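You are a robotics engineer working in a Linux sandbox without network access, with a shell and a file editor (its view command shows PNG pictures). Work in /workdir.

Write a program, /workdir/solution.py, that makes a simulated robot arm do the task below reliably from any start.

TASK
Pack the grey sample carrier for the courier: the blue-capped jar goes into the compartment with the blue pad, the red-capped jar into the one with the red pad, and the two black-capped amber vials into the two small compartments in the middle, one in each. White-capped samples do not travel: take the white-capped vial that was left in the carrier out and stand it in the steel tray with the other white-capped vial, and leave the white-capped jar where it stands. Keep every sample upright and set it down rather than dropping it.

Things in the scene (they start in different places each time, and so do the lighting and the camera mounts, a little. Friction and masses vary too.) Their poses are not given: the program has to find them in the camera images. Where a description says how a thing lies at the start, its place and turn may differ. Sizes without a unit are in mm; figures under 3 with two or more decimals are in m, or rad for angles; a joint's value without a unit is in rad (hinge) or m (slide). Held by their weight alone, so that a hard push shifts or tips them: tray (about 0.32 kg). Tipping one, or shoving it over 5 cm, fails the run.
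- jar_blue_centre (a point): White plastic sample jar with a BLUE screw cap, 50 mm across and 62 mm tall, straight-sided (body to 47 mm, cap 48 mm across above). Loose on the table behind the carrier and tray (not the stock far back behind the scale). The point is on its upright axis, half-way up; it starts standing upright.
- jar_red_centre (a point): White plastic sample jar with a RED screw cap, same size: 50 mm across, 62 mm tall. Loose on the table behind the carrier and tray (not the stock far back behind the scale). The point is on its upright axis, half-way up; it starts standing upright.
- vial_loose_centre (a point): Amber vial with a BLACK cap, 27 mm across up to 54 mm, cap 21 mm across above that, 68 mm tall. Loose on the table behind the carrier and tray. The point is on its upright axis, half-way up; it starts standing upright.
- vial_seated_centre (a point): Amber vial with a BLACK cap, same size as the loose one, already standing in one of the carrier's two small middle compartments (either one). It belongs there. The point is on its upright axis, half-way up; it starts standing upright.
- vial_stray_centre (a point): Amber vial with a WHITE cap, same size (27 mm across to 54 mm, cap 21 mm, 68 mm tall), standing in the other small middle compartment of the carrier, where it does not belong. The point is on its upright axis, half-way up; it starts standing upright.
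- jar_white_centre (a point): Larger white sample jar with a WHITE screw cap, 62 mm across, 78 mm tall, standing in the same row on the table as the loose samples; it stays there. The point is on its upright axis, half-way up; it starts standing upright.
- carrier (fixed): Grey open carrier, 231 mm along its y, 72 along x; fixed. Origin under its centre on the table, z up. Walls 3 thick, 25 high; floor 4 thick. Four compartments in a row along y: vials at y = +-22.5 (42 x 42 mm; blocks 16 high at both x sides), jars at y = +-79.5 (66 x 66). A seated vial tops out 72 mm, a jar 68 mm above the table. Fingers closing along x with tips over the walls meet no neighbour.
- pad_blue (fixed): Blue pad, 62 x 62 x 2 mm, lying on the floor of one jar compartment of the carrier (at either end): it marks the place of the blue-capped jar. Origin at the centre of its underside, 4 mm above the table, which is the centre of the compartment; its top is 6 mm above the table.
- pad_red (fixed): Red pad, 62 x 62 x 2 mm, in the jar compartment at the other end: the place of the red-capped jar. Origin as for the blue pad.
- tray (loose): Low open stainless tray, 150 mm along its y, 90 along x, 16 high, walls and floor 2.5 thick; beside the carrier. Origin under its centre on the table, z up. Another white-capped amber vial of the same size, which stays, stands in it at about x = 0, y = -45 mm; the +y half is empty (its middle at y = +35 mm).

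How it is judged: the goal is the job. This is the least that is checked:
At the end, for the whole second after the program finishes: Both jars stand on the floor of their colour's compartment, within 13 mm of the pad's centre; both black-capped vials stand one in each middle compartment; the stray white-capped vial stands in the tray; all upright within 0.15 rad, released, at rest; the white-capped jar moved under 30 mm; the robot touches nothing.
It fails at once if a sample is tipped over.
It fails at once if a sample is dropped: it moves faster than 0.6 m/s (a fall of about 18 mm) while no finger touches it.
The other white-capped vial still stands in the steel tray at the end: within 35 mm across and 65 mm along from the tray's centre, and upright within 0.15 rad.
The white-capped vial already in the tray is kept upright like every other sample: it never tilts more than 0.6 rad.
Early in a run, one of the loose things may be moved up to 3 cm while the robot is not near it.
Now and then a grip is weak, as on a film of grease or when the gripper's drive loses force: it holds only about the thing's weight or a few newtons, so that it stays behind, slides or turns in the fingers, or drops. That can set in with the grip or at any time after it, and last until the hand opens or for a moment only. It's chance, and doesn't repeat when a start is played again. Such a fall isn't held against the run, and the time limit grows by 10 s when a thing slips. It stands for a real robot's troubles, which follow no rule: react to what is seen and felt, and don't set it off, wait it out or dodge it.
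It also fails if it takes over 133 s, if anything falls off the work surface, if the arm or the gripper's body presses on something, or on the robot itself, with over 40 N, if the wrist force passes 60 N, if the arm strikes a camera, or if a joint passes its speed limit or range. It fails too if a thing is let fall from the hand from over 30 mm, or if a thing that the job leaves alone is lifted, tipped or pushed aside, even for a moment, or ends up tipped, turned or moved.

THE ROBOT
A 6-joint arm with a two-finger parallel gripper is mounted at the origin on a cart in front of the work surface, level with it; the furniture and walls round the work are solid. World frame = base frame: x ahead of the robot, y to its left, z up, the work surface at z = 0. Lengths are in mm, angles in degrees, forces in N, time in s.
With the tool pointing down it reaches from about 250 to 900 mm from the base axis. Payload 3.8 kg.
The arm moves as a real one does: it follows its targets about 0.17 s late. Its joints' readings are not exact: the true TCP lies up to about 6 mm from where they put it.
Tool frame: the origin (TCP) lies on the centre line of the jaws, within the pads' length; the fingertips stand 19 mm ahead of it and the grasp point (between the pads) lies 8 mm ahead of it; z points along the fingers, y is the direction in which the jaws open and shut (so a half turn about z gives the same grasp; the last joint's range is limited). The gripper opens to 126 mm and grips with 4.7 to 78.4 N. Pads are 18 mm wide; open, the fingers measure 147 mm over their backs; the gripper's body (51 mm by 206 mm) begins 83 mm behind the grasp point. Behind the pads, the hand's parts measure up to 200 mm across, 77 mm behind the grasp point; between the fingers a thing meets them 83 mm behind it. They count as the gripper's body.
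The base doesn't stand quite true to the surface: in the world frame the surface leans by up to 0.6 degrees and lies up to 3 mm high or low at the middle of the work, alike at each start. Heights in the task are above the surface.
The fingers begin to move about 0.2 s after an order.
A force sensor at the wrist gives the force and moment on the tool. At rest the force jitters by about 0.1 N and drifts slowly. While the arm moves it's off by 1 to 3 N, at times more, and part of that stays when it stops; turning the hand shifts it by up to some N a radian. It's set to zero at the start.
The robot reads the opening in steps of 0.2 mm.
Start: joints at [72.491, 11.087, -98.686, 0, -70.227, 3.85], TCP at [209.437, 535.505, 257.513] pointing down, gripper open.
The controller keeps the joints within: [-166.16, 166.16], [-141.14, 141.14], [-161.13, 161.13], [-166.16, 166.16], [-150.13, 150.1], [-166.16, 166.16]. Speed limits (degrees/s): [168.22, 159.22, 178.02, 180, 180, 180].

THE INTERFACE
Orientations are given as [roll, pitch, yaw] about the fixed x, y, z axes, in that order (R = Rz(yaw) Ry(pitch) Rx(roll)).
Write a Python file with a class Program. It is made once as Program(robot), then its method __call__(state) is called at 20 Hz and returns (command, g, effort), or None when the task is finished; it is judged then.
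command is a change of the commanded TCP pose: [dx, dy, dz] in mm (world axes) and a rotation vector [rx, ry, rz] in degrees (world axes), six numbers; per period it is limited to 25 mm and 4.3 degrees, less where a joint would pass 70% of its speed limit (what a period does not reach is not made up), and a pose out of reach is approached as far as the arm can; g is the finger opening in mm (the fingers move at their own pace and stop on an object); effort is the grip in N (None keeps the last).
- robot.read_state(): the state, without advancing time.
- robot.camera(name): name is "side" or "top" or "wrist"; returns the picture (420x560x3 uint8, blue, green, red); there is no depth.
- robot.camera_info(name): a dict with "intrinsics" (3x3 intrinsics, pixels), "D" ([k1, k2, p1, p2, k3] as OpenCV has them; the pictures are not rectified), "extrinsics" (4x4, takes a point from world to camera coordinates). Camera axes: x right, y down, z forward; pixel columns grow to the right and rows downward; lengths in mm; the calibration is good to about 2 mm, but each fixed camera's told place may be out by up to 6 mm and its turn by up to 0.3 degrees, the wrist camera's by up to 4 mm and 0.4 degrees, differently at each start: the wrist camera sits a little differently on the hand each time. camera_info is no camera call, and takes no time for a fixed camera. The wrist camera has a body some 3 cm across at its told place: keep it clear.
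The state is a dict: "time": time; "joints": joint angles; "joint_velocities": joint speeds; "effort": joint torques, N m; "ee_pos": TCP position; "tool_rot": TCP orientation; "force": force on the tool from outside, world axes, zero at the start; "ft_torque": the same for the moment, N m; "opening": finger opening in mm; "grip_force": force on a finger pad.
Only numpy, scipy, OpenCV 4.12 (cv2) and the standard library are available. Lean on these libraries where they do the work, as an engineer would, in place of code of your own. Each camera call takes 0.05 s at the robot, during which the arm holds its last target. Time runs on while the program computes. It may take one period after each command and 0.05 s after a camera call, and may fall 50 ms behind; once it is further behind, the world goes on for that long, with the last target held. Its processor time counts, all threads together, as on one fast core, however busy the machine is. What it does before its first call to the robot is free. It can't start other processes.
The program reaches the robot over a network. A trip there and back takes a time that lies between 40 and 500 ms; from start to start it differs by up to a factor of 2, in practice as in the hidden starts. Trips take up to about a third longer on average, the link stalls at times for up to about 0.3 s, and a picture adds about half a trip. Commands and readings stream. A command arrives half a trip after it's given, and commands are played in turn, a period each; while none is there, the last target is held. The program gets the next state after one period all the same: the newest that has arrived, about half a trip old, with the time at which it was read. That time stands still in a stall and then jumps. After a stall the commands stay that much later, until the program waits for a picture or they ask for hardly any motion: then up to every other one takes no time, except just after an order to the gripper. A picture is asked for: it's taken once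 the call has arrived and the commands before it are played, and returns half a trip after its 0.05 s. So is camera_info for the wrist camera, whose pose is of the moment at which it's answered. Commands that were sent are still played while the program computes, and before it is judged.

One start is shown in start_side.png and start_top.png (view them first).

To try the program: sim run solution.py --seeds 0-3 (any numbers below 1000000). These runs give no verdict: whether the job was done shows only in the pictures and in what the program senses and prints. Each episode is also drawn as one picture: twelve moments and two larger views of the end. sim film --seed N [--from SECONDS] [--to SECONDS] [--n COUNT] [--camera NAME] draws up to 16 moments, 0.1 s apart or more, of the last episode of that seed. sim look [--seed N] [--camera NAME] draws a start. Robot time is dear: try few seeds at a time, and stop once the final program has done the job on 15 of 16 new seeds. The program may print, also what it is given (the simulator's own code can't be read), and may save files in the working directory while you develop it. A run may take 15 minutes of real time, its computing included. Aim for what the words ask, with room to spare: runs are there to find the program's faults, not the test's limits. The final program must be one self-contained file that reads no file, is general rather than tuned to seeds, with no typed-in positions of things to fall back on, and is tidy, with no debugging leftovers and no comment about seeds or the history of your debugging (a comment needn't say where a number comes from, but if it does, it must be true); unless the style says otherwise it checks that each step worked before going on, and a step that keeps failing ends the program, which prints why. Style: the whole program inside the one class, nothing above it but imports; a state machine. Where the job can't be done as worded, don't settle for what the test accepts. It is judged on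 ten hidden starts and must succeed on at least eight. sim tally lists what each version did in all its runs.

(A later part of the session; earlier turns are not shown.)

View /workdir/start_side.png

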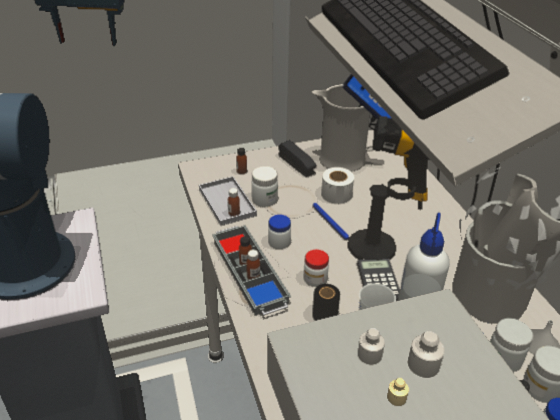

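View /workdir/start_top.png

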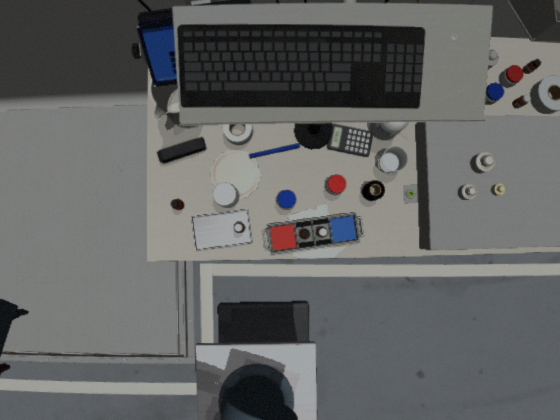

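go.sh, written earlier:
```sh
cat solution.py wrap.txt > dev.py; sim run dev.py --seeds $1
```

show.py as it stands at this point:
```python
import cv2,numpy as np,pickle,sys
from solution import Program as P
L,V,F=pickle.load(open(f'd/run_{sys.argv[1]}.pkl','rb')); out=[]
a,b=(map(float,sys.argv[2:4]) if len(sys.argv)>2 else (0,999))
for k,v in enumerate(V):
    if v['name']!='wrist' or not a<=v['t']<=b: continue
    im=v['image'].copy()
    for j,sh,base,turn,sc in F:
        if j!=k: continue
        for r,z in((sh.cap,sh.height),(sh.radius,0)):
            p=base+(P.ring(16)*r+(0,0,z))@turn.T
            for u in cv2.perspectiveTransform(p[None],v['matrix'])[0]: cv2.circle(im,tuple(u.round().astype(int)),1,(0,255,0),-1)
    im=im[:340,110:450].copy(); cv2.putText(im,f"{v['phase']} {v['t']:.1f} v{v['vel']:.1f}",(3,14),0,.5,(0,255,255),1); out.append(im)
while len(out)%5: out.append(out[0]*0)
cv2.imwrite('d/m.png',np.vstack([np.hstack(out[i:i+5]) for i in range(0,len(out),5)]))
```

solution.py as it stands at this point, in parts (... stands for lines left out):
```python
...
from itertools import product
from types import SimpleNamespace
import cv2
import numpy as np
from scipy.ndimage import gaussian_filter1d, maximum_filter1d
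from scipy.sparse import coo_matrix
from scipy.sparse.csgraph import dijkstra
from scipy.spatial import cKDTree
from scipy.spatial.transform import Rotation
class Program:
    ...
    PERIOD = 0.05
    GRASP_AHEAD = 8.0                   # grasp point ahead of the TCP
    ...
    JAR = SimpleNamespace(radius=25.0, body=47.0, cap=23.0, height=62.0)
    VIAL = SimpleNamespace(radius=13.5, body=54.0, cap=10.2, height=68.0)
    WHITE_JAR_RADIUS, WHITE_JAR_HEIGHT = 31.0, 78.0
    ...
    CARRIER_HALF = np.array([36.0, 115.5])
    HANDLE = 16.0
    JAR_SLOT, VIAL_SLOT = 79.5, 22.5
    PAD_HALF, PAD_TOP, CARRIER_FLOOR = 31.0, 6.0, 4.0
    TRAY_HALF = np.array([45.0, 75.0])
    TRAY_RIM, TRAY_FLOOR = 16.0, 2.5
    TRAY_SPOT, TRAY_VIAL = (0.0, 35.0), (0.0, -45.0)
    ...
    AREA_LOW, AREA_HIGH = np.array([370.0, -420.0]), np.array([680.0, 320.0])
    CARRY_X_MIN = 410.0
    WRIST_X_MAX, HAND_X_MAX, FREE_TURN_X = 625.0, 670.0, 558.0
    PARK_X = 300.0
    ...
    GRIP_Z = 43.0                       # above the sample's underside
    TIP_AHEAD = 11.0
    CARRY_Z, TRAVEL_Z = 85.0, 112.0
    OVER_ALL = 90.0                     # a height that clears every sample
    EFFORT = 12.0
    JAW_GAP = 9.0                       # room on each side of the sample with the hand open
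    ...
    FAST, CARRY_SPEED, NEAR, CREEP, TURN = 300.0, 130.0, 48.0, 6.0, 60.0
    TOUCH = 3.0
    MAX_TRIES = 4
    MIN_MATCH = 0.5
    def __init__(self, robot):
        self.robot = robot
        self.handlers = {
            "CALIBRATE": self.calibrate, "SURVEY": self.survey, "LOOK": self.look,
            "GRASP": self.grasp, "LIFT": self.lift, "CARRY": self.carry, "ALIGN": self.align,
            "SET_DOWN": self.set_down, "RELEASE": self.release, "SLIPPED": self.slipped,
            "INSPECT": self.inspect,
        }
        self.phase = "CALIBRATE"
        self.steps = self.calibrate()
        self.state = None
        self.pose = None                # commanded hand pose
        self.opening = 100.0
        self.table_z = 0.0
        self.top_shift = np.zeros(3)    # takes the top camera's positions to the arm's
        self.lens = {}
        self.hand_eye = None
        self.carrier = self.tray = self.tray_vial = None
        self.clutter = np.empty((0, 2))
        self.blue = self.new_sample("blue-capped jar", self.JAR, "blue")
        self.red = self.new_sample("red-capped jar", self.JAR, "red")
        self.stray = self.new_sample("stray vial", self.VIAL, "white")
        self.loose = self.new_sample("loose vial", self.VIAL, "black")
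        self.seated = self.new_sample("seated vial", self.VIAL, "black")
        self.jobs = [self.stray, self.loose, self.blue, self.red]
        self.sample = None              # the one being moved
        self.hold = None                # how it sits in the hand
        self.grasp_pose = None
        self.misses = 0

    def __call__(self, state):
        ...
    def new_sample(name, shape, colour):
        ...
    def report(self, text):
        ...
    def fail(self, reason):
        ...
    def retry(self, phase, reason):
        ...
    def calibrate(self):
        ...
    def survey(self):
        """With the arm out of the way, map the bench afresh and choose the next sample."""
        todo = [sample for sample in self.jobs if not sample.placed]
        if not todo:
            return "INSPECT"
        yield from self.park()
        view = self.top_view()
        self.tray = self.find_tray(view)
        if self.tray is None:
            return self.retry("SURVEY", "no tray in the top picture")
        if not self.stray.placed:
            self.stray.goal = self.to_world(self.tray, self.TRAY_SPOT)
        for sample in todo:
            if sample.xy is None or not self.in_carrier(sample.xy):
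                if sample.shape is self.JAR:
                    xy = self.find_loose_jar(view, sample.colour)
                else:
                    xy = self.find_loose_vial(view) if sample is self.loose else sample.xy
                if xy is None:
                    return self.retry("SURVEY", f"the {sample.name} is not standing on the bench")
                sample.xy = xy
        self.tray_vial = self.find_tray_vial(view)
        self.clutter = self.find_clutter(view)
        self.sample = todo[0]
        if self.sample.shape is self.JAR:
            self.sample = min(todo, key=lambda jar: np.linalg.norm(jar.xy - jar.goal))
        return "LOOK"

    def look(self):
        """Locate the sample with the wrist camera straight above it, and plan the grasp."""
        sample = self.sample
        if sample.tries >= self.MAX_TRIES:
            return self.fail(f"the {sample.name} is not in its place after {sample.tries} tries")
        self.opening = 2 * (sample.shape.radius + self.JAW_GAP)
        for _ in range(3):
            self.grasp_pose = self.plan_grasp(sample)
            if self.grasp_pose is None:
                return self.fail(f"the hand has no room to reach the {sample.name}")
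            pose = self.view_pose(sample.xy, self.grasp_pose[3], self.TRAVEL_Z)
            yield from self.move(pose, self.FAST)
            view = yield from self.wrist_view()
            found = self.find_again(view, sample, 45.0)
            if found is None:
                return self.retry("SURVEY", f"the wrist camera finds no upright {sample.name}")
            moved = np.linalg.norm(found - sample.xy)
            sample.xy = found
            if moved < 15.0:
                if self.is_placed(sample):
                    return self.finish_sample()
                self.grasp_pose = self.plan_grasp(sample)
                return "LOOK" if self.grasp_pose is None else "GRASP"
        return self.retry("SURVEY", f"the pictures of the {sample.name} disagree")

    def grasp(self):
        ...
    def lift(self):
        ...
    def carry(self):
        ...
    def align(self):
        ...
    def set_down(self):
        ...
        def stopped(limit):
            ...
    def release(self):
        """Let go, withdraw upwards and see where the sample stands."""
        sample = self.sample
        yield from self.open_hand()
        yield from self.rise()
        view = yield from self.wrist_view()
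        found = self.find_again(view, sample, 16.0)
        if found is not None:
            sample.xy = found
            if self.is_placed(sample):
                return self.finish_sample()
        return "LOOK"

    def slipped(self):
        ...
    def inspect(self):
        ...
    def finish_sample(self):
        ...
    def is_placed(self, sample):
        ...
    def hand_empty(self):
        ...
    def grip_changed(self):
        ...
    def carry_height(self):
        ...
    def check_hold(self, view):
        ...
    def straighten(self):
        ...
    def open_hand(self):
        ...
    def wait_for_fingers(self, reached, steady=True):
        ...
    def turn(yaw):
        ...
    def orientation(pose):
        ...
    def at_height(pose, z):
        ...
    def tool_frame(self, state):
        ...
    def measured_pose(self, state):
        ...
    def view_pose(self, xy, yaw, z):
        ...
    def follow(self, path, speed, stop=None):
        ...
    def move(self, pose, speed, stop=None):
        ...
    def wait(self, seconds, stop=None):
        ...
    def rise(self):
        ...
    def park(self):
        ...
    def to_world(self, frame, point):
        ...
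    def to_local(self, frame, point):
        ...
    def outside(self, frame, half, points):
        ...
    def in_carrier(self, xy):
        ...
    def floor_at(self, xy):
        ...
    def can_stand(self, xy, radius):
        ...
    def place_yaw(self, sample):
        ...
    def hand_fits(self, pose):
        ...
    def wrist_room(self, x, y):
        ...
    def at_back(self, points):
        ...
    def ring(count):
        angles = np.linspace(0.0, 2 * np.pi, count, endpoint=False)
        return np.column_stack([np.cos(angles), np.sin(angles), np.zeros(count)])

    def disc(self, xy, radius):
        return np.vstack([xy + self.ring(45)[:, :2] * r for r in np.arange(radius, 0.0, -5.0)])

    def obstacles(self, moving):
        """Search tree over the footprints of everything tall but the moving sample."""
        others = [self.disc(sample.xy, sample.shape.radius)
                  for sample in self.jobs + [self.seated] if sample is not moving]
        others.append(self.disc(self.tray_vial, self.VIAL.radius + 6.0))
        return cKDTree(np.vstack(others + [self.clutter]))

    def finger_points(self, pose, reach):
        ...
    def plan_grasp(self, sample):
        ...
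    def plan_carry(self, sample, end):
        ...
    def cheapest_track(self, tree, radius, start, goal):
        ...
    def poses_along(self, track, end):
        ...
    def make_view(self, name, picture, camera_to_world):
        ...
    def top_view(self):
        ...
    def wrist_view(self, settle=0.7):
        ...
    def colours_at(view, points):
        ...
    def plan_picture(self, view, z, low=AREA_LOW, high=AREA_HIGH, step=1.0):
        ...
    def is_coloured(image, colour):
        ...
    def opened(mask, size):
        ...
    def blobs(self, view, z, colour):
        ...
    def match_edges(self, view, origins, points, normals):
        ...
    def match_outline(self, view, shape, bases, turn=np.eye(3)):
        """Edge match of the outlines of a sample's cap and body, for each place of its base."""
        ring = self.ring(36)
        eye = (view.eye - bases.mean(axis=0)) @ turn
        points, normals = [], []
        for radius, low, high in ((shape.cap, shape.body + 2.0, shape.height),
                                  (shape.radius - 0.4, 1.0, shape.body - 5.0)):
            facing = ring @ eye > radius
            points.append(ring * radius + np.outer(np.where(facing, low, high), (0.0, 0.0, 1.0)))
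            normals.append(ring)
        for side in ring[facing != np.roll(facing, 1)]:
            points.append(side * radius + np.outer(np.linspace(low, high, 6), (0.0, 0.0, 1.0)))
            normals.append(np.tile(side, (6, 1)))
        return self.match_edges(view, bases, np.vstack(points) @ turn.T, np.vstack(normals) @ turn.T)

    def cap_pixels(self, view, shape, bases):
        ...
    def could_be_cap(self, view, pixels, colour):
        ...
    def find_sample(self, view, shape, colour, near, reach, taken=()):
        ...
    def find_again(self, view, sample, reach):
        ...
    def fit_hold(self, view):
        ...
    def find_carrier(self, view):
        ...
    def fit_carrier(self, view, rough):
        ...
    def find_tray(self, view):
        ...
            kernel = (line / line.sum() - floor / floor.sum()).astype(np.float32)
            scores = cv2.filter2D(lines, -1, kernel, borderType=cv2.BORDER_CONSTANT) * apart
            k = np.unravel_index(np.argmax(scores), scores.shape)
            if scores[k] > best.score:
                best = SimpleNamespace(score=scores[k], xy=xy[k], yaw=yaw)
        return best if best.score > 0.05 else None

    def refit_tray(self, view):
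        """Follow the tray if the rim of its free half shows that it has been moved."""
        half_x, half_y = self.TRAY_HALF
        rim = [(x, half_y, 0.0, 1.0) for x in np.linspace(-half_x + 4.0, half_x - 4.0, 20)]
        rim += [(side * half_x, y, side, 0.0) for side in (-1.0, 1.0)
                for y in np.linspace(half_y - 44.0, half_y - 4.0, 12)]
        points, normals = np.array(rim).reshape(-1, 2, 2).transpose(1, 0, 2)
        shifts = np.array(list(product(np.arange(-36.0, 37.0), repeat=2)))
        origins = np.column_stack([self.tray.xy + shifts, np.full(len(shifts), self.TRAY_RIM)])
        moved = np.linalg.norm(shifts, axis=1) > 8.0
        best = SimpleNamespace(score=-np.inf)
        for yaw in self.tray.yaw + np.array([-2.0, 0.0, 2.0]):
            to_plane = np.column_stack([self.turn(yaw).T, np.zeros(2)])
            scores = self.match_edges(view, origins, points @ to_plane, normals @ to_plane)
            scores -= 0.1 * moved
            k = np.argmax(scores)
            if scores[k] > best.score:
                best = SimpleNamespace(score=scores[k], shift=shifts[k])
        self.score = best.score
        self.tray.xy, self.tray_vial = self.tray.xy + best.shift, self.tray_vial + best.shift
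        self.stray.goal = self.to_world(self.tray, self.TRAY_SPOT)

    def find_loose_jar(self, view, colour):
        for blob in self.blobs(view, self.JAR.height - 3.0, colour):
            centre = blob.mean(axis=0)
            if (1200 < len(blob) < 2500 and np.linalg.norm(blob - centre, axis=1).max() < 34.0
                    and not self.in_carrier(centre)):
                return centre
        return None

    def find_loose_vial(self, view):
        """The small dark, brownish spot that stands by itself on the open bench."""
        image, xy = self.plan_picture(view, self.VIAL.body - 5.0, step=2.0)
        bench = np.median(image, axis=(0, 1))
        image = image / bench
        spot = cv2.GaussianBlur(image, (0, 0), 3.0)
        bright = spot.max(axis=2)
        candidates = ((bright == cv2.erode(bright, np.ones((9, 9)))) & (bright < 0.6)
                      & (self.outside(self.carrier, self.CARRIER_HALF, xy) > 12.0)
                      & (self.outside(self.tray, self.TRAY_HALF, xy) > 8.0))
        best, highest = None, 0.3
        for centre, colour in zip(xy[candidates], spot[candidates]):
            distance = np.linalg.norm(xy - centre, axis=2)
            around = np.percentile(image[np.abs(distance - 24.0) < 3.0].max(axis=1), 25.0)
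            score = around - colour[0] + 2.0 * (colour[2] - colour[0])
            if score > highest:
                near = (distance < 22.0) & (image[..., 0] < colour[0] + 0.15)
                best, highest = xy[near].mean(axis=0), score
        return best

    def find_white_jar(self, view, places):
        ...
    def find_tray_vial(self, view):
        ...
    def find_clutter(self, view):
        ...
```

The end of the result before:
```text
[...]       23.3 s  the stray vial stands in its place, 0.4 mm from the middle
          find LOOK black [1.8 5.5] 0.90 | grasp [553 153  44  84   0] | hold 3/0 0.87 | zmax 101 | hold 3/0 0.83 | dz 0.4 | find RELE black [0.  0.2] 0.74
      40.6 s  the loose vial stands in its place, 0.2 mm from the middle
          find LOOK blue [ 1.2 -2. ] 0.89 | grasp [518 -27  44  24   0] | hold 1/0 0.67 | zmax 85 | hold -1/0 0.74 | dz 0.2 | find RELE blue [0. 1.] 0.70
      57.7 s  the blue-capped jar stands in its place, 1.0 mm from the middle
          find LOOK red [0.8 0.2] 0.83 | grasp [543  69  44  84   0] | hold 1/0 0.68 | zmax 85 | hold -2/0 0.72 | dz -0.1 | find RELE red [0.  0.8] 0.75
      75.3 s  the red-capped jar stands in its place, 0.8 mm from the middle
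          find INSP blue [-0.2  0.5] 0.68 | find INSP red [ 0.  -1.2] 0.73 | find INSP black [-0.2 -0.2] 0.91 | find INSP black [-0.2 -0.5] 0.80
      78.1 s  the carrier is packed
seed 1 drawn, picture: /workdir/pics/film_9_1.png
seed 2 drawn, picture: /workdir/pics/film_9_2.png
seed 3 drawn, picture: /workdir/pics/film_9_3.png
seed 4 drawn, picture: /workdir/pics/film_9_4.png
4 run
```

```bash
cd /workdir; cat > t3.py <<'E'
import cv2,numpy as np,pickle,sys
from types import SimpleNamespace as N
from solution import Program as P
out=[]
for tag in sys.argv[1:]:
    L,V,F=pickle.load(open(f'd/run_{tag}.pkl','rb'))
    for v in V:
        if 'tray' in v:
            p=P(None); p.tray=N(xy=v['tray'][0],yaw=v['tray'][1]); p.tray_vial=np.zeros(2)
            view=N(image=v['image'].astype('f4'),eye=v['eye'],matrix=v['matrix']); im=v['image'].copy()
            for col in ((0,0,255),(0,255,0)):
                c=np.c_[p.to_world(p.tray,np.array([[1,1],[1,-1],[-1,-1],[-1,1]])*p.TRAY_HALF),[16]*4]
                for u in cv2.perspectiveTransform(c[None],v['matrix'])[0]: cv2.circle(im,tuple(u.round().astype(int)),1,col,-1)
                if col[2]: p.refit_tray(view)
            out.append(cv2.resize(im[120:330,180:390],None,fx=2,fy=2))
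while len(out)%4: out.append(out[0]*0)
cv2.imwrite('d/m.png',np.vstack([np.hstack(out[i:i+4]) for i in range(0,len(out),4)]))
E
python3 t3.py 80d6 9cca c6d7 73e6
cat > t4.py <<'E'
import cv2,numpy as np,pickle,sys
from types import SimpleNamespace as N
from solution import Program as P
from itertools import product
D=[]
for tag in '020d 80d6 9cca c6d7 73e6'.split():
    L,V,F=pickle.load(open(f'd/run_{tag}.pkl','rb'))
    for j,sh,base,turn,sc in F:
        v=V[j]
        if v['phase'] in('LIFT','ALIGN'): D.append((sh.radius,N(image=v['image'].astype('f4'),eye=v['eye'],matrix=v['matrix']),v['pose']))
p=P(None)
for R,opts in ((13.5,product((10.0,10.4),(66,68),(48,51,54),(13.1,13.5))),(25,product((22.8,23.3),(60.5,62),(43,45,47),(24,25)))):
  for cap,h,body,r in opts:
    res=[]
    for rr,view,pose in D:
        if rr!=R: continue
        g=np.array(list(product(np.arange(-8,12.),np.arange(-1.5,1.6,.5),np.arange(-1.5,1.6,.5))))
        sc=p.match_outline(view,N(radius=r,body=body,cap=cap,height=h),pose[:3]+np.c_[g[:,1:],-43-g[:,0]])
        res.append((g[sc.argmax(),0],sc.max()))
    res=np.array(res); print(R,cap,h,body,r,res.mean(0).round(3),res[:,0].std().round(1))
E
python3 t4.py
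```

View /workdir/d/m.png

View /workdir/pics/film_9_3.png

```text
13.5 10.0 66 48 13.1 [-2.55   0.718] 2.0
13.5 10.0 66 48 13.5 [-1.4    0.742] 2.0
13.5 10.0 66 51 13.1 [-2.35   0.792] 1.4
13.5 10.0 66 51 13.5 [-0.65  0.82] 1.4
13.5 10.0 66 54 13.1 [-1.9    0.849] 1.2
13.5 10.0 66 54 13.5 [-0.8    0.857] 1.3
13.5 10.0 68 48 13.1 [-0.25   0.699] 2.2
13.5 10.0 68 48 13.5 [1.15  0.721] 3.4
13.5 10.0 68 51 13.1 [-0.05   0.748] 1.9
13.5 10.0 68 51 13.5 [1.45  0.785] 2.5
13.5 10.0 68 54 13.1 [0.8   0.828] 1.4
13.5 10.0 68 54 13.5 [2.6   0.846] 1.2
13.5 10.4 66 48 13.1 [-1.7    0.697] 2.6
13.5 10.4 66 48 13.5 [-0.65   0.717] 3.1
13.5 10.4 66 51 13.1 [-1.5    0.733] 1.7
13.5 10.4 66 51 13.5 [0.1   0.768] 2.4
13.5 10.4 66 54 13.1 [-0.9    0.819] 1.3
13.5 10.4 66 54 13.5 [0.9   0.841] 0.9
13.5 10.4 68 48 13.1 [0.05  0.684] 4.1
13.5 10.4 68 48 13.5 [1.15  0.706] 4.8
13.5 10.4 68 51 13.1 [0.95  0.704] 2.8
13.5 10.4 68 51 13.5 [2.55  0.736] 3.3
13.5 10.4 68 54 13.1 [1.75  0.781] 2.2
13.5 10.4 68 54 13.5 [3.3   0.814] 2.3
25 22.8 60.5 43 24 [-3.6    0.721] 1.9
25 22.8 60.5 43 25 [-3.25   0.776] 1.3
25 22.8 60.5 45 24 [-3.95   0.741] 1.5
25 22.8 60.5 45 25 [-4.     0.787] 1.4
25 22.8 60.5 47 24 [-4.     0.747] 1.7
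25 22.8 60.5 47 25 [-3.9    0.783] 1.4
25 22.8 62 43 24 [-1.25   0.707] 1.8
25 22.8 62 43 25 [-1.6    0.759] 2.1
25 22.8 62 45 24 [-2.25   0.734] 1.4
25 22.8 62 45 25 [-1.85   0.774] 1.4
25 22.8 62 47 24 [-2.6    0.748] 1.5
25 22.8 62 47 25 [-2.25   0.777] 1.4
25 23.3 60.5 43 24 [-0.6    0.697] 2.2
25 23.3 60.5 43 25 [-0.8    0.747] 1.8
25 23.3 60.5 45 24 [-1.5    0.722] 1.5
25 23.3 60.5 45 25 [-1.8    0.774] 1.6
25 23.3 60.5 47 24 [-2.45   0.744] 1.6
25 23.3 60.5 47 25 [-2.3    0.788] 1.5
25 23.3 62 43 24 [0.8   0.681] 2.6
25 23.3 62 43 25 [0.    0.728] 3.3
25 23.3 62 45 24 [0.8  0.71] 1.5
25 23.3 62 45 25 [0.6   0.755] 1.6
25 23.3 62 47 24 [-0.05   0.735] 1.4
25 23.3 62 47 25 [-0.1    0.774] 1.6
```

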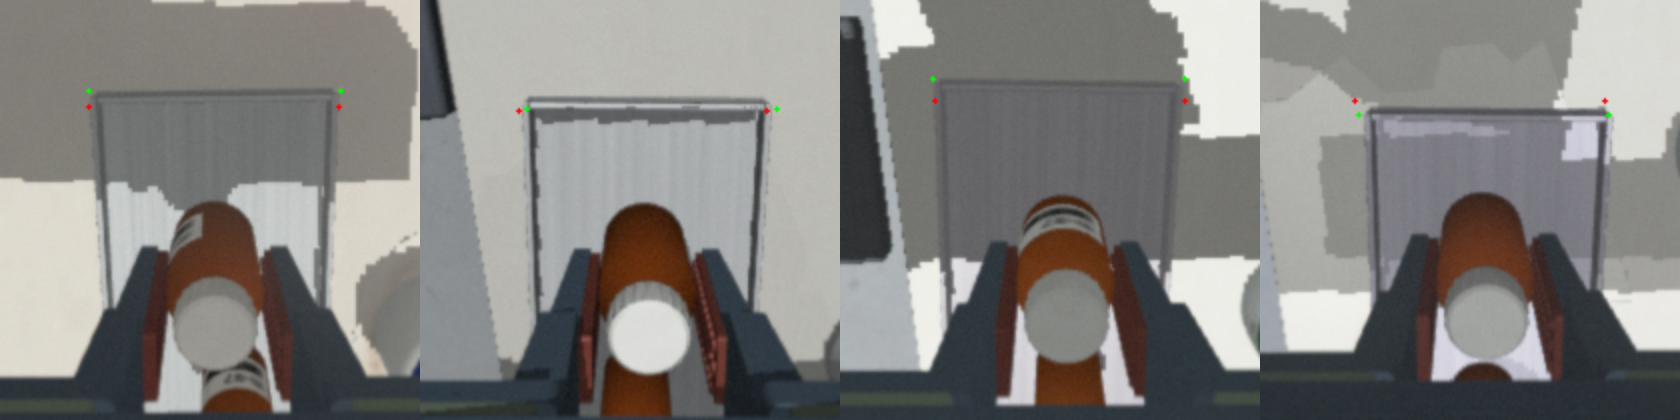

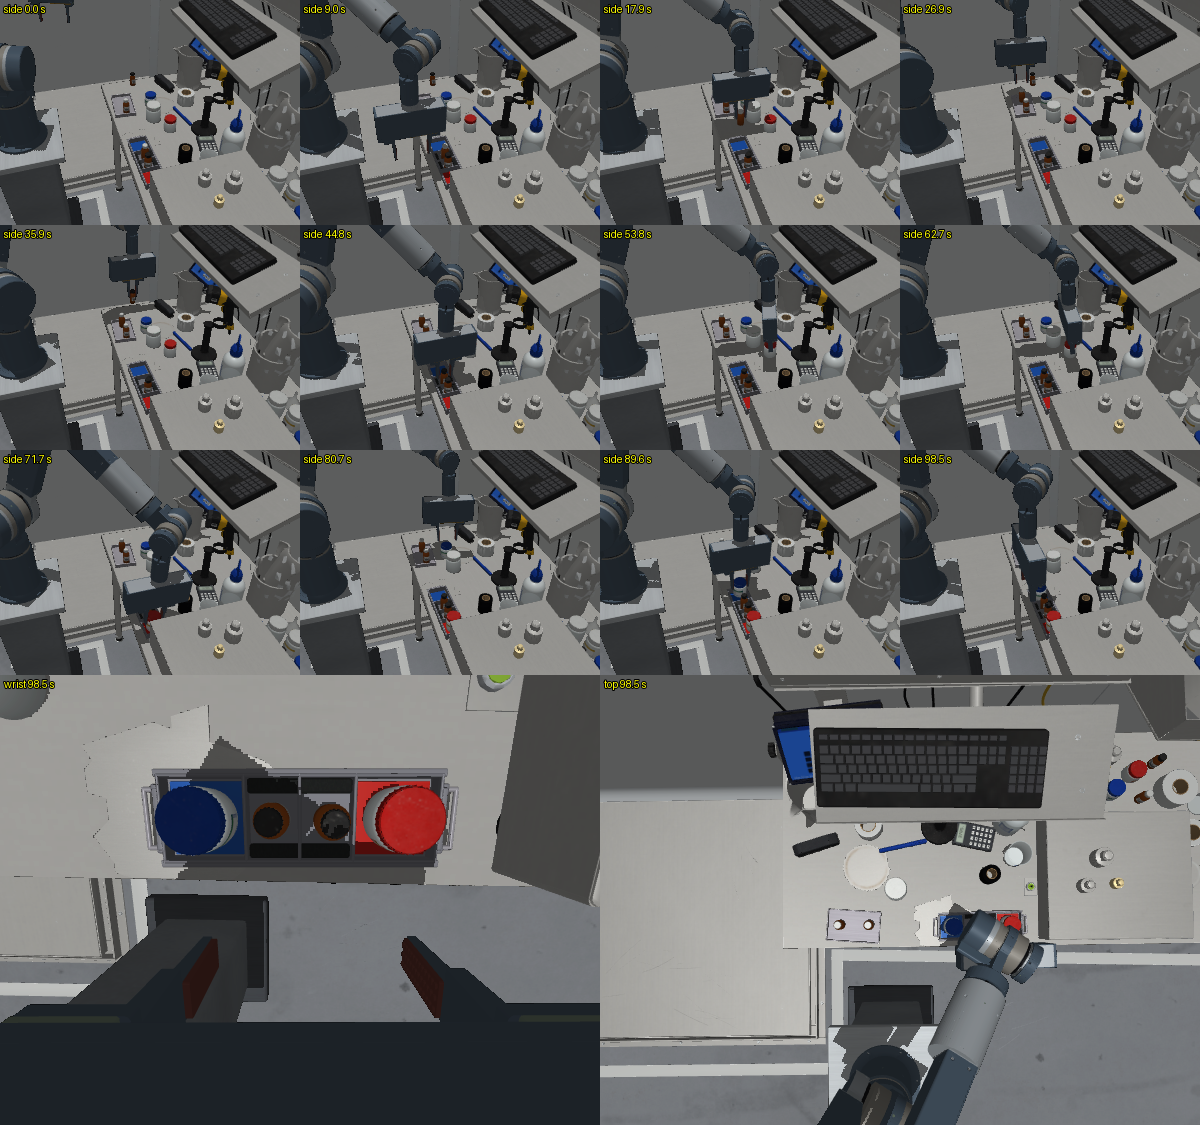

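```bash
cd /workdir; python3 - <<'E'
s=open('solution.py').read()
def R(a,b):
    global s
    assert s.count(a)==1,a
    s=s.replace(a,b)
def B(a,b,new):
    global s
    i=s.index(a); j=s.index(b,i); s=s[:i]+new+s[j:]
R("cap=23.0","cap=23.5"); R("cap=10.2","cap=10.0")
R("(shape.cap, shape.body + 2.0, shape.height),","(shape.cap, shape.body + 2.0, shape.height - 1.0),")
R("image, xy = self.plan_picture(view, self.VIAL.body - 5.0, step=2.0)","image, xy = self.plan_picture(view, self.VIAL.height / 2, step=2.0)")
B("    def refit_tray(","    def find_loose_jar(",'''    def refit_tray(self, view):
        """Follow the tray if all three sides of its free half show that it has been moved."""
        (x, y), along = self.TRAY_HALF - 1.0, np.linspace(0.0, 1.0, 16)[:, None]
        sides = [((-x, y), (x, y), (0.0, 1.0)), ((x, y), (x, y - 42.0), (1.0, 0.0)),
                 ((-x, y), (-x, y - 42.0), (-1.0, 0.0))]
        shifts = np.array(list(product(np.arange(-38.0, 39.0), repeat=2)))
        origins = np.column_stack([self.tray.xy + shifts, np.full(len(shifts), self.TRAY_RIM)])
        scores = np.zeros(len(shifts))
        for yaw in self.tray.yaw + np.array([-2.0, 0.0, 2.0]):
            to_plane = np.column_stack([self.turn(yaw).T, np.zeros(2)])
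            matches = [self.match_edges(view, origins, (a + along * np.subtract(b, a)) @ to_plane,
                                        normal @ to_plane) for a, b, normal in sides]
            scores = np.maximum(scores, np.min(matches, axis=0))
        distance = np.linalg.norm(shifts, axis=1)
        shift = shifts[np.argmax(scores - 0.008 * np.minimum(distance, 14.0) - 0.001 * distance)]
        self.score = scores.max()
        self.tray.xy, self.tray_vial = self.tray.xy + shift, self.tray_vial + shift
        self.stray.goal = self.to_world(self.tray, self.TRAY_SPOT)

''')
R('''            sample.xy = found
            if moved < 15.0:
''','''            if moved < 12.0 and self.map_fresh and not self.in_carrier(found):
                self.correct_map(sample, found - sample.xy)
            sample.xy, self.map_fresh = found, False
            if moved < 15.0:
''')
R('''        self.sample = todo[0]
''','''        self.map_fresh = True
        self.sample = todo[0]
''')
R('''        self.clutter = np.empty((0, 2))
''','''        self.clutter = np.empty((0, 2))
        self.map_fresh = False          # positions are as the top camera gave them
''')
R('''    def obstacles(self, moving):''','''    def correct_map(self, sample, error):
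        """Spread the top camera's error over the map: none at the carrier, all at this sample."""
        span = sample.xy[1] - self.carrier.xy[1]
        if abs(span) < 100.0:
            return

        def corrected(xy):
            share = np.clip((xy[..., 1:] - self.carrier.xy[1]) / span, 0.0, 1.0)
            return xy + share * error

        self.clutter, self.tray_vial = corrected(self.clutter), corrected(self.tray_vial)
        for other in self.jobs:
            if not other.placed and not self.in_carrier(other.xy):
                other.xy = corrected(other.xy)

    def obstacles(self, moving):''')
open('solution.py','w').write(s)
E
python3 t3.py 80d6 9cca c6d7 73e6
cat > t5.py <<'E'
import cv2,numpy as np,pickle,sys
from types import SimpleNamespace as N
from solution import Program as P
rng=np.random.default_rng(0)
for tag in sys.argv[1:]:
    L,V,F=pickle.load(open(f'd/run_{tag}.pkl','rb'))
    for v in V:
        if 'tray' in v:
            r=[]
            for d in ((0,0),(28,0),(-28,0),(0,28),(0,-28),(20,20),(-15,-15)):
                p=P(None); p.tray=N(xy=v['tray'][0]+d,yaw=v['tray'][1]); p.tray_vial=np.zeros(2)
                p.refit_tray(N(image=v['image'].astype('f4'),eye=v['eye'],matrix=v['matrix'])); r.append((p.tray.xy-v['tray'][0]).round().astype(int).tolist())
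            print(tag,r,round(p.score,2))
E
python3 t5.py 80d6 9cca c6d7 73e6
cat > lg.py <<'E'
import pickle,numpy as np,sys
np.set_printoptions(suppress=True,linewidth=150)
from solution import Program as P
p=P(None); a,b=map(float,sys.argv[2:4])
L,V,F=pickle.load(open(f'd/run_{sys.argv[1]}.pkl','rb'))
for ph,st,q,tz in L[::int(sys.argv[4]) if len(sys.argv)>4 else 1]:
  p.table_z=tz
  if a<st['time']<b: print(ph,round(st['time'],2),q[2].round(1),p.measured_pose(st).round(1),st['force'].round(1),round(st['opening'],1),round(st['grip_force'],1))
E
python3 lg.py c6d7 54.5 57 2; sh go.sh 5-12
```

```text
80d6 [[0, 5], [0, 5], [0, 5], [0, 5], [-1, -27], [0, 5], [0, 5]] 0.47
9cca [[3, 1], [3, 1], [-1, -3], [3, 1], [-1, -3], [3, 1], [-1, -3]] 0.52
c6d7 [[1, 8], [1, 8], [1, 8], [1, 8], [26, -62], [1, 8], [1, 8]] 0.41
73e6 [[1, -2], [1, -2], [1, -2], [1, -2], [1, -2], [1, -2], [1, -2]] 0.47
GRASP 54.53 43.0 [ 583.1 -122.6   42.8  -18.9    6. ] [ 0.1 -1.1  0.2] 64.3 0.0
GRASP 54.65 43.0 [ 583.1 -122.6   42.8  -18.9    6. ] [ 0.3 -0.9  0.3] 49.6 12.0
GRASP 54.73 43.0 [ 583.1 -122.6   42.8  -18.9    6. ] [ 0.  -1.1  0.5] 49.6 12.0
LIFT 54.84 44.8 [ 583.1 -122.6   42.7  -18.9    6. ] [ 0.2 -1.   0.6] 49.8 7.9
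LIFT 54.95 48.8 [ 583.1 -122.6   42.8  -18.9    6. ] [ 0.3 -0.8  0.4] 49.8 7.6
LIFT 55.05 53.5 [ 583.1 -122.5   42.8  -18.9    6. ] [ 0.3 -1.   0.3] 49.8 7.6
LIFT 55.15 58.2 [ 583.1 -122.6   42.8  -18.9    6. ] [ 0.2 -0.9  0.3] 49.8 7.6
LIFT 55.24 62.8 [ 583.1 -122.6   42.8  -18.9    6. ] [ 1.5 -1.2 -0.8] 49.8 7.6
LIFT 55.35 67.5 [ 580.7 -122.3   45.2  -18.9    5.7] [-0.3 -1.1 -0.5] 49.8 7.6
LIFT 55.45 72.2 [ 579.8 -122.3   50.7  -18.9    5.6] [-0.1 -0.2 -0.9] 49.6 7.6
LIFT 55.55 76.8 [ 579.7 -122.4   56.6  -18.9    5.7] [-0.8 -1.1 -1.1] 48.5 7.8
LIFT 55.65 81.5 [ 581.2 -122.7   63.   -18.9    5.9] [ 0.3 -0.8 -1.1] 48.2 7.6
LIFT 55.75 84.4 [ 582.4 -122.9   68.7  -18.9    6. ] [ 0.1 -0.8 -1.3] 47.7 7.6
LIFT 55.83 85.0 [ 583.1 -123.    73.2  -18.9    6. ] [ 1.  -0.3 -0.5] 27.8 0.0
LIFT 55.95 85.0 [ 583.  -123.1   78.5  -18.8    6. ] [ 0.2 -0.6 -0.3] 2.6 0.0
LIFT 56.05 85.0 [ 583.  -123.1   82.2  -18.8    6. ] [ 0.1 -1.3  0.1] 0.5 0.0
LIFT 56.15 85.0 [ 583.2 -123.2   84.2  -18.8    6. ] [ 0.  -1.2 -0.4] 0.5 0.0
SLIPPED 56.49 85.0 [ 582.8 -123.1   84.6  -18.8    6. ] [ 0.1 -1.4 -0.7] 0.5 0.0
SLIPPED 56.61 85.0 [ 582.8 -122.7   84.5  -18.9    6. ] [-0.1 -0.9 -0.4] 0.5 0.0
SLIPPED 56.7 85.0 [ 582.8 -122.7   84.5  -18.9    6. ] [ 0.5 -1.  -0.3] 0.5 0.0
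SLIPPED 56.81 85.0 [ 582.8 -122.6   84.5  -18.9    6. ] [ 0.4 -1.2 -0.4] 0.5 0.0
seed 5: ran (91.77 s, 0.42 s of it while the program computed)
  peaks (forces smoothed over 0.04 s; joint_speed as a share of its limit): {'wrist_N': 24.41, 'joint_speed': 0.41}
  printed:
    tag 4c76
          fit [ 9.3 -3.2] -0.6 | fit [8.2 0.8] -0.7 | find CALI either [-2.8  0.8] 0.85 | find CALI either [ 2.  -0.2] 0.89 | find LOOK white [-0.8 -0.2] 1.12 | grasp [ 452 -215   48   87    0]
      16.2 s  the stray vial slipped out of the hand
          find LOOK white [ 9. -1.] 1.11 | grasp [ 462 -216   48   87    0] | hold 0/0 0.85 | zmax 101 | hold 0/0 0.88 | tray [-4.  8.] 0.50 | dz -1.4 | find RELE white [-0.2  1.8] 0.83
      35.3 s  the stray vial stands in its place, 1.8 mm from the middle
          find LOOK black [0.5 2. ] 1.00 | grasp [598 -31  44  27   6] | hold 0/0 1.04 | zmax 85 | hold 1/0 0.98 | dz 0.6 | find RELE black [-0.5  1. ] 0.96
      52.9 s  the loose vial stands in its place, 1.1 mm from the middle
          find LOOK red [-0.2  0.2] 0.92 | grasp [ 585 -160   44   27    9] | hold 2/0 0.71 | zmax 85 | hold 0/0 0.78 | dz 0.2 | find RELE red [0.  0.5] 0.78
      70.4 s  the red-capped jar stands in its place, 0.5 mm from the middle
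          find LOOK blue [-1.2  3.8] 0.95 | grasp [533  62  44  87   0] | hold 0/0 0.79 | zmax 85 | hold -1/0 0.79 | dz 0.9 | find RELE blue [-0.2 -0.2] 0.81
      87.6 s  the blue-capped jar stands in its place, 0.4 mm from the middle
          find INSP blue [ 0.  -0.8] 0.72 | find INSP red [-0.2  0.5] 0.77 | find INSP black [0.  0.2] 0.85 | find INSP black [-0.5  0. ] 0.87
      90.4 s  the carrier is packed
seed 6: ran (83.8 s, 0.46 s of it while the program computed)
  peaks (forces smoothed over 0.04 s; joint_speed as a share of its limit): {'wrist_N': 28.41, 'joint_speed': 0.36}
  printed:
    tag 6837
          fit [3.9 3.8] 2.7 | fit [5.8 3.8] 2.7 | find CALI either [-0.8  0.8] 0.85 | find CALI either [ 1.2 -2.5] 0.94 | find LOOK white [ 0.2 -1. ] 1.22 | grasp [473  35  48  88   0] | hold 1/0 0.80 | zmax 85 | hold 1/0 0.81 | tray [ 0. -2.] 0.49 | dz 1.9 | find RELE white [1. 0.] 0.80
      24.4 s  the stray vial stands in its place, 1.0 mm from the middle
          find LOOK black [1. 3.] 1.04 | grasp [550 253  44  88   0] | hold 2/0 1.05 | zmax 101 | hold 3/0 0.98 | dz 1.2 | find RELE black [0.5 0.2] 0.96
      42.5 s  the loose vial stands in its place, 0.6 mm from the middle
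          find LOOK blue [ 0.2 -1.2] 0.94 | grasp [570  26  44  48   0] | hold -1/0 0.80 | zmax 85 | hold 0/0 0.84 | dz 0.6 | find RELE blue [ 0.8 -0.2] 0.77
      59.6 s  the blue-capped jar stands in its place, 0.8 mm from the middle
          find LOOK red [-0.8 -3.2] 0.94 | grasp [ 536 -159   44   78    0] | hold -1/0 0.79 | zmax 133 | hold -1/0 0.85 | dz -0.8 | find RELE red [0.5 0.2] 0.81
      79.5 s  the red-capped jar stands in its place, 0.6 mm from the middle
          find INSP blue [-0.8  1. ] 0.73 | find INSP red [ 0.2 -0.8] 0.74 | find INSP black [-0.5  0. ] 1.00 | find INSP black [-0.5  0.2] 0.99
      82.4 s  the carrier is packed
seed 7: ran (103.48 s, 0.72 s of it while the program computed)
  peaks (forces smoothed over 0.04 s; joint_speed as a share of its limit): {'wrist_N': 23.93, 'joint_speed': 0.48}
  printed:
    tag 890f
          fit [ 1.7 -0.4] 2.8 | fit [ 2.2 -2.3] 2.9 | find CALI either [ 2.8 -0.8] 0.76 | find CALI either [0.2 4. ] 0.84 | find LOOK white [-1.  -0.5] 1.05 | grasp [ 432 -254   48   86    0] | hold 3/0 0.79 | zmax 101 | hold 2/0 0.83 | tray [-1.  7.] 0.48 | dz -1.3 | find RELE white [-0.2  2.2] 0.80
      27.1 s  the stray vial stands in its place, 2.3 mm from the middle
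          find LOOK black [1.8 6.2] 1.04 | grasp [600 154  44 -34   9] | hold 0/0 0.94 | zmax 101 | hold 5/0 0.86 | dz 1.6 | find RELE black [-0.2  0.5] 0.81
      48.0 s  the loose vial stands in its place, 0.6 mm from the middle
          find LOOK blue [0.8 3.8] 0.98 | grasp [600  74  44  26   6] | hold -1/24 0.86 | hold -1/24 0.86
      57.3 s  the blue-capped jar is slipping in the fingers
      60.8 s  the blue-capped jar touched something above the floor; trying again
          hold 3/0 0.87
      61.3 s  the blue-capped jar is slipping in the fingers
          dz 9.0 | find RELE blue [4.5 4. ] 0.89 | MOVED blue-capped jar [4. 7.] | find LOOK blue [-0.5  1.8] 0.98 | grasp [603  79  44  26   6] | hold 0/0 0.81 | zmax 85 | hold 0/0 0.85 | dz 0.6 | find RELE blue [-0.5  0.5] 0.74
      80.7 s  the blue-capped jar stands in its place, 0.7 mm from the middle
          find LOOK red [0.2 1.5] 0.96 | grasp [560 -53  44  76   0] | hold 3/0 0.72 | zmax 133 | hold 2/0 0.86 | dz 1.2 | find RELE red [-0.2  0. ] 0.84
      99.3 s  the red-capped jar stands in its place, 0.2 mm from the middle
          find INSP blue [-0.2 -1. ] 0.70 | find INSP red [0.8 0.5] 0.75 | find INSP black [0.2 0.5] 0.92 | find INSP black [ 0.  -0.2] 0.85
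     102.1 s  the carrier is packed
seed 8: ran (84.74 s, 0.4 s of it while the program computed)
  peaks (forces smoothed over 0.04 s; joint_speed as a share of its limit): {'wrist_N': 26.24, 'joint_speed': 0.44}
  printed:
    tag 5ef6
          fit [3.7 4.9] 0.6 | fit [5.1 2.8] 0.3 | find CALI either [0.5 2.5] 0.79 | find CALI either [-0.8 -1.2] 0.96 | find LOOK white [ 0. -1.] 1.10 | grasp [474 127  48  94   0] | hold -1/0 0.81 | zmax 85 | hold 3/0 0.76 | tray [ 1. -2.] 0.49 | dz 2.3 | find RELE white [0.  0.2] 0.74
      24.2 s  the stray vial stands in its place, 0.2 mm from the middle
          find LOOK black [0.2 3.8] 1.03 | grasp [589 241  44  24   3] | hold -1/0 0.99 | zmax 85 | hold -1/0 0.90 | dz 0.6 | find RELE black [-0.5  0.2] 0.88
      42.1 s  the loose vial stands in its place, 0.6 mm from the middle
          find LOOK red [ 0.2 -3. ] 0.93 | grasp [ 495 -114   44   94    0] | hold 0/0 0.80 | zmax 85 | hold 0/0 0.87 | dz -0.0 | find RELE red [-0.2  0.8] 0.78
      60.0 s  the red-capped jar stands in its place, 0.8 mm from the middle
          find LOOK blue [ 1. -2.] 0.88 | grasp [622 -79  44  24  15] | hold 0/0 0.77 | zmax 101 | hold -3/0 0.77 | dz -1.3 | find RELE blue [-0.2  0.5] 0.68
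      80.5 s  the blue-capped jar stands in its place, 0.6 mm from the middle
          find INSP blue [0.8 1. ] 0.72 | find INSP red [0.5 1. ] 0.74 | find INSP black [0.8 0.8] 0.95 | find INSP black [0.5 0.5] 0.96
      83.3 s  the carrier is packed
seed 9: ran (90.17 s, 0.7 s of it while the program computed)
  peaks (forces smoothed over 0.04 s; joint_speed as a share of its limit): {'wrist_N': 27.01, 'joint_speed': 0.4}
  printed:
    tag 2b4c
          fit [-1.2 -5.3] 1.5 | fit [ 0.6 -2.6] 1.4 | find CALI either [ 1.2 -1.2] 0.71 | find CALI either [ 1.8 -1.2] 0.74 | find LOOK white [-1.  -0.5] 1.02 | grasp [ 470 -205   48   94    0] | hold -1/0 0.68 | zmax 85 | hold -1/0 0.69 | tray [6. 7.] 0.60 | dz -1.0 | find RELE white [-0.2  1. ] 0.64
      27.3 s  the stray vial stands in its place, 1.0 mm from the middle
          find LOOK black [-0.5  7.2] 0.72 | grasp [571 252  44  44   0] | hold 2/0 0.79 | zmax 85 | hold 0/0 0.78 | dz 1.7 | find RELE black [-0.2  0.8] 0.71
      47.8 s  the loose vial stands in its place, 0.8 mm from the middle
          find LOOK red [-1.   3.5] 0.80 | grasp [559 147  44  84   0] | hold 1/0 0.67 | zmax 85 | hold 0/0 0.74 | dz 0.8 | find RELE red [-0.5 -0.5] 0.67
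      67.6 s  the red-capped jar stands in its place, 0.7 mm from the middle
          find LOOK blue [-0.5  2.2] 0.81 | grasp [574  31  44  44   0] | hold 1/0 0.72 | zmax 101 | hold 1/0 0.77 | dz 1.6 | find RELE blue [-0.5 -0.5] 0.66
      85.9 s  the blue-capped jar stands in its place, 0.7 mm from the middle
          find INSP blue [-0.2  1. ] 0.61 | find INSP red [-0.5  0.2] 0.62 | find INSP black [-0.5  0.5] 0.76 | find INSP black [-0.8  0.8] 0.79
      88.8 s  the carrier is packed
seed 10: ran (81.98 s, 0.6 s of it while the program computed)
  peaks (forces smoothed over 0.04 s; joint_speed as a share of its limit): {'wrist_N': 27.74, 'joint_speed': 0.4}
  printed:
    tag 594e
          fit [2.1 2.2] -2.4 | fit [ 2.2 -3.7] -2.5 | find CALI either [ 2.  -1.8] 0.77 | find CALI either [ 1.8 -2.2] 0.84 | find LOOK white [ 0.  -1.5] 1.07 | grasp [439   1  48  85   0] | hold -1/0 0.77 | zmax 85 | hold -1/0 0.78 | tray [ 0. -2.] 0.52 | dz 2.2 | find RELE white [0.5 0.8] 0.83
      23.5 s  the stray vial stands in its place, 0.9 mm from the middle
          find LOOK black [0.  3.5] 1.01 | grasp [578 214  44  45   3] | hold -1/0 0.98 | zmax 101 | hold 0/0 0.90 | dz 0.6 | find RELE black [0.  0.8] 0.89
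      42.2 s  the loose vial stands in its place, 0.8 mm from the middle
          find LOOK blue [-0.2 -0.2] 0.91 | grasp [530  63  44  45   0] | hold 0/0 0.73 | zmax 85 | hold 1/0 0.81 | dz 0.7 | find RELE blue [0.5 0. ] 0.75
      58.7 s  the blue-capped jar stands in its place, 0.5 mm from the middle
          find LOOK red [ 0.2 -3.8] 0.86 | grasp [ 562 -209   44   45    9] | hold 1/0 0.67 | zmax 101 | hold -2/0 0.77 | dz -1.6 | find RELE red [0.2 0.5] 0.79
      77.9 s  the red-capped jar stands in its place, 0.6 mm from the middle
          find INSP blue [-0.5  0.8] 0.71 | find INSP red [-0.8 -0.5] 0.72 | find INSP black [-0.5  0. ] 0.83 | find INSP black [-0.2  0. ] 0.90
      80.6 s  the carrier is packed
seed 11: ran (78.59 s, 0.57 s of it while the program computed)
  peaks (forces smoothed over 0.04 s; joint_speed as a share of its limit): {'wrist_N': 22.86, 'joint_speed': 0.45}
  printed:
    tag d262
          fit [8.7 1.5] -1.7 | fit [15.5  0.2] -1.6 | find CALI either [0.2 3.2] 0.90 | find CALI either [1.  1.2] 0.86 | find LOOK white [ 0. -1.] 1.13 | grasp [435  84  48  83   0] | hold 2/0 0.83 | zmax 85 | hold 2/0 0.86 | tray [3. 0.] 0.68 | dz 2.0 | find RELE white [-0.2  0.5] 0.81
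      23.1 s  the stray vial stands in its place, 0.6 mm from the middle
          find LOOK black [0.5 0.2] 1.03 | grasp [519  66  44  83   0] | hold 2/0 0.98 | zmax 85 | hold 2/0 0.90 | dz 0.2 | find RELE black [-0.8  0.2] 0.82
      38.9 s  the loose vial stands in its place, 0.8 mm from the middle
          find LOOK red [-0.2 -2. ] 0.93 | grasp [544 -13  44  83   0] | hold 2/0 0.77 | zmax 85 | hold 0/0 0.86 | dz -0.5 | find RELE red [0.2 0.5] 0.80
      56.8 s  the red-capped jar stands in its place, 0.6 mm from the middle
          find LOOK blue [ 0.5 -3.2] 0.88 | grasp [ 577 -142   44   43    9] | hold 0/0 0.71 | zmax 85 | hold -2/0 0.84 | dz -1.0 | find RELE blue [ 0.  -0.2] 0.71
      74.5 s  the blue-capped jar stands in its place, 0.2 mm from the middle
          find INSP blue [-0.8  2. ] 0.70 | find INSP red [0.5 0.2] 0.72 | find INSP black [0.8 0.5] 0.87 | find INSP black [0.2 0.8] 0.81
      77.3 s  the carrier is packed
seed 12: ran (89.06 s, 0.42 s of it while the program computed)
  peaks (forces smoothed over 0.04 s; joint_speed as a share of its limit): {'wrist_N': 25.63, 'joint_speed': 0.4}
  printed:
    tag d3ea
          fit [ 6.5 -5.6] 4.3 | fit [ 5.1 -5.4] 4.5 | find CALI either [-2.5  1.5] 0.84 | find CALI either [-0.8  0.2] 0.88 | find LOOK white [ 0.  -0.2] 1.06 | grasp [ 448 -280   48   85    0] | hold 2/0 0.82 | zmax 85 | hold 2/0 0.84 | tray [-28. -34.] 0.52 | dz -8.6 | find RELE white [-0.2  0.8] 0.93
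      29.9 s  the stray vial stands in its place, 0.8 mm from the middle
          find LOOK black [-1.2  7. ] 1.00 | grasp [545 223  44  85   0] | hold 4/0 1.05 | zmax 85 | hold 4/0 0.95 | dz 2.3 | find RELE black [0.  0.8] 0.93
      49.2 s  the loose vial stands in its place, 0.8 mm from the middle
          find LOOK blue [ 0.2 -0.2] 0.93 | grasp [ 577 -201   44   25    9] | hold 2/0 0.75 | zmax 85 | hold 1/0 0.76 | dz -0.5 | find RELE blue [ 0.2 -0.2] 0.71
      66.8 s  the blue-capped jar stands in its place, 0.4 mm from the middle
          find LOOK red [-0.2  2.2] 0.98 | grasp [551 -50  44  85   0] | hold 2/0 0.76 | zmax 101 | hold 2/0 0.83 | dz 1.6 | find RELE red [ 0.2 -0.2] 0.82
      84.9 s  the red-capped jar stands in its place, 0.4 mm from the middle
          find INSP blue [-1.   0.2] 0.71 | find INSP red [-0.2  0.5] 0.76 | find INSP black [-0.2 -0.2] 0.92 | find INSP black [-0.2 -0.2] 0.98
      87.7 s  the carrier is packed
seed 5 drawn, picture: /workdir/pics/film_17_5.png
seed 6 drawn, picture: /workdir/pics/film_17_6.png
seed 7 drawn, picture: /workdir/pics/film_17_7.png
seed 8 drawn, picture: /workdir/pics/film_17_8.png
seed 9 drawn, picture: /workdir/pics/film_17_9.png
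seed 10 drawn, picture: /workdir/pics/film_17_10.png
seed 11 drawn, picture: /workdir/pics/film_17_11.png
seed 12 drawn, picture: /workdir/pics/film_17_12.png
8 run
```

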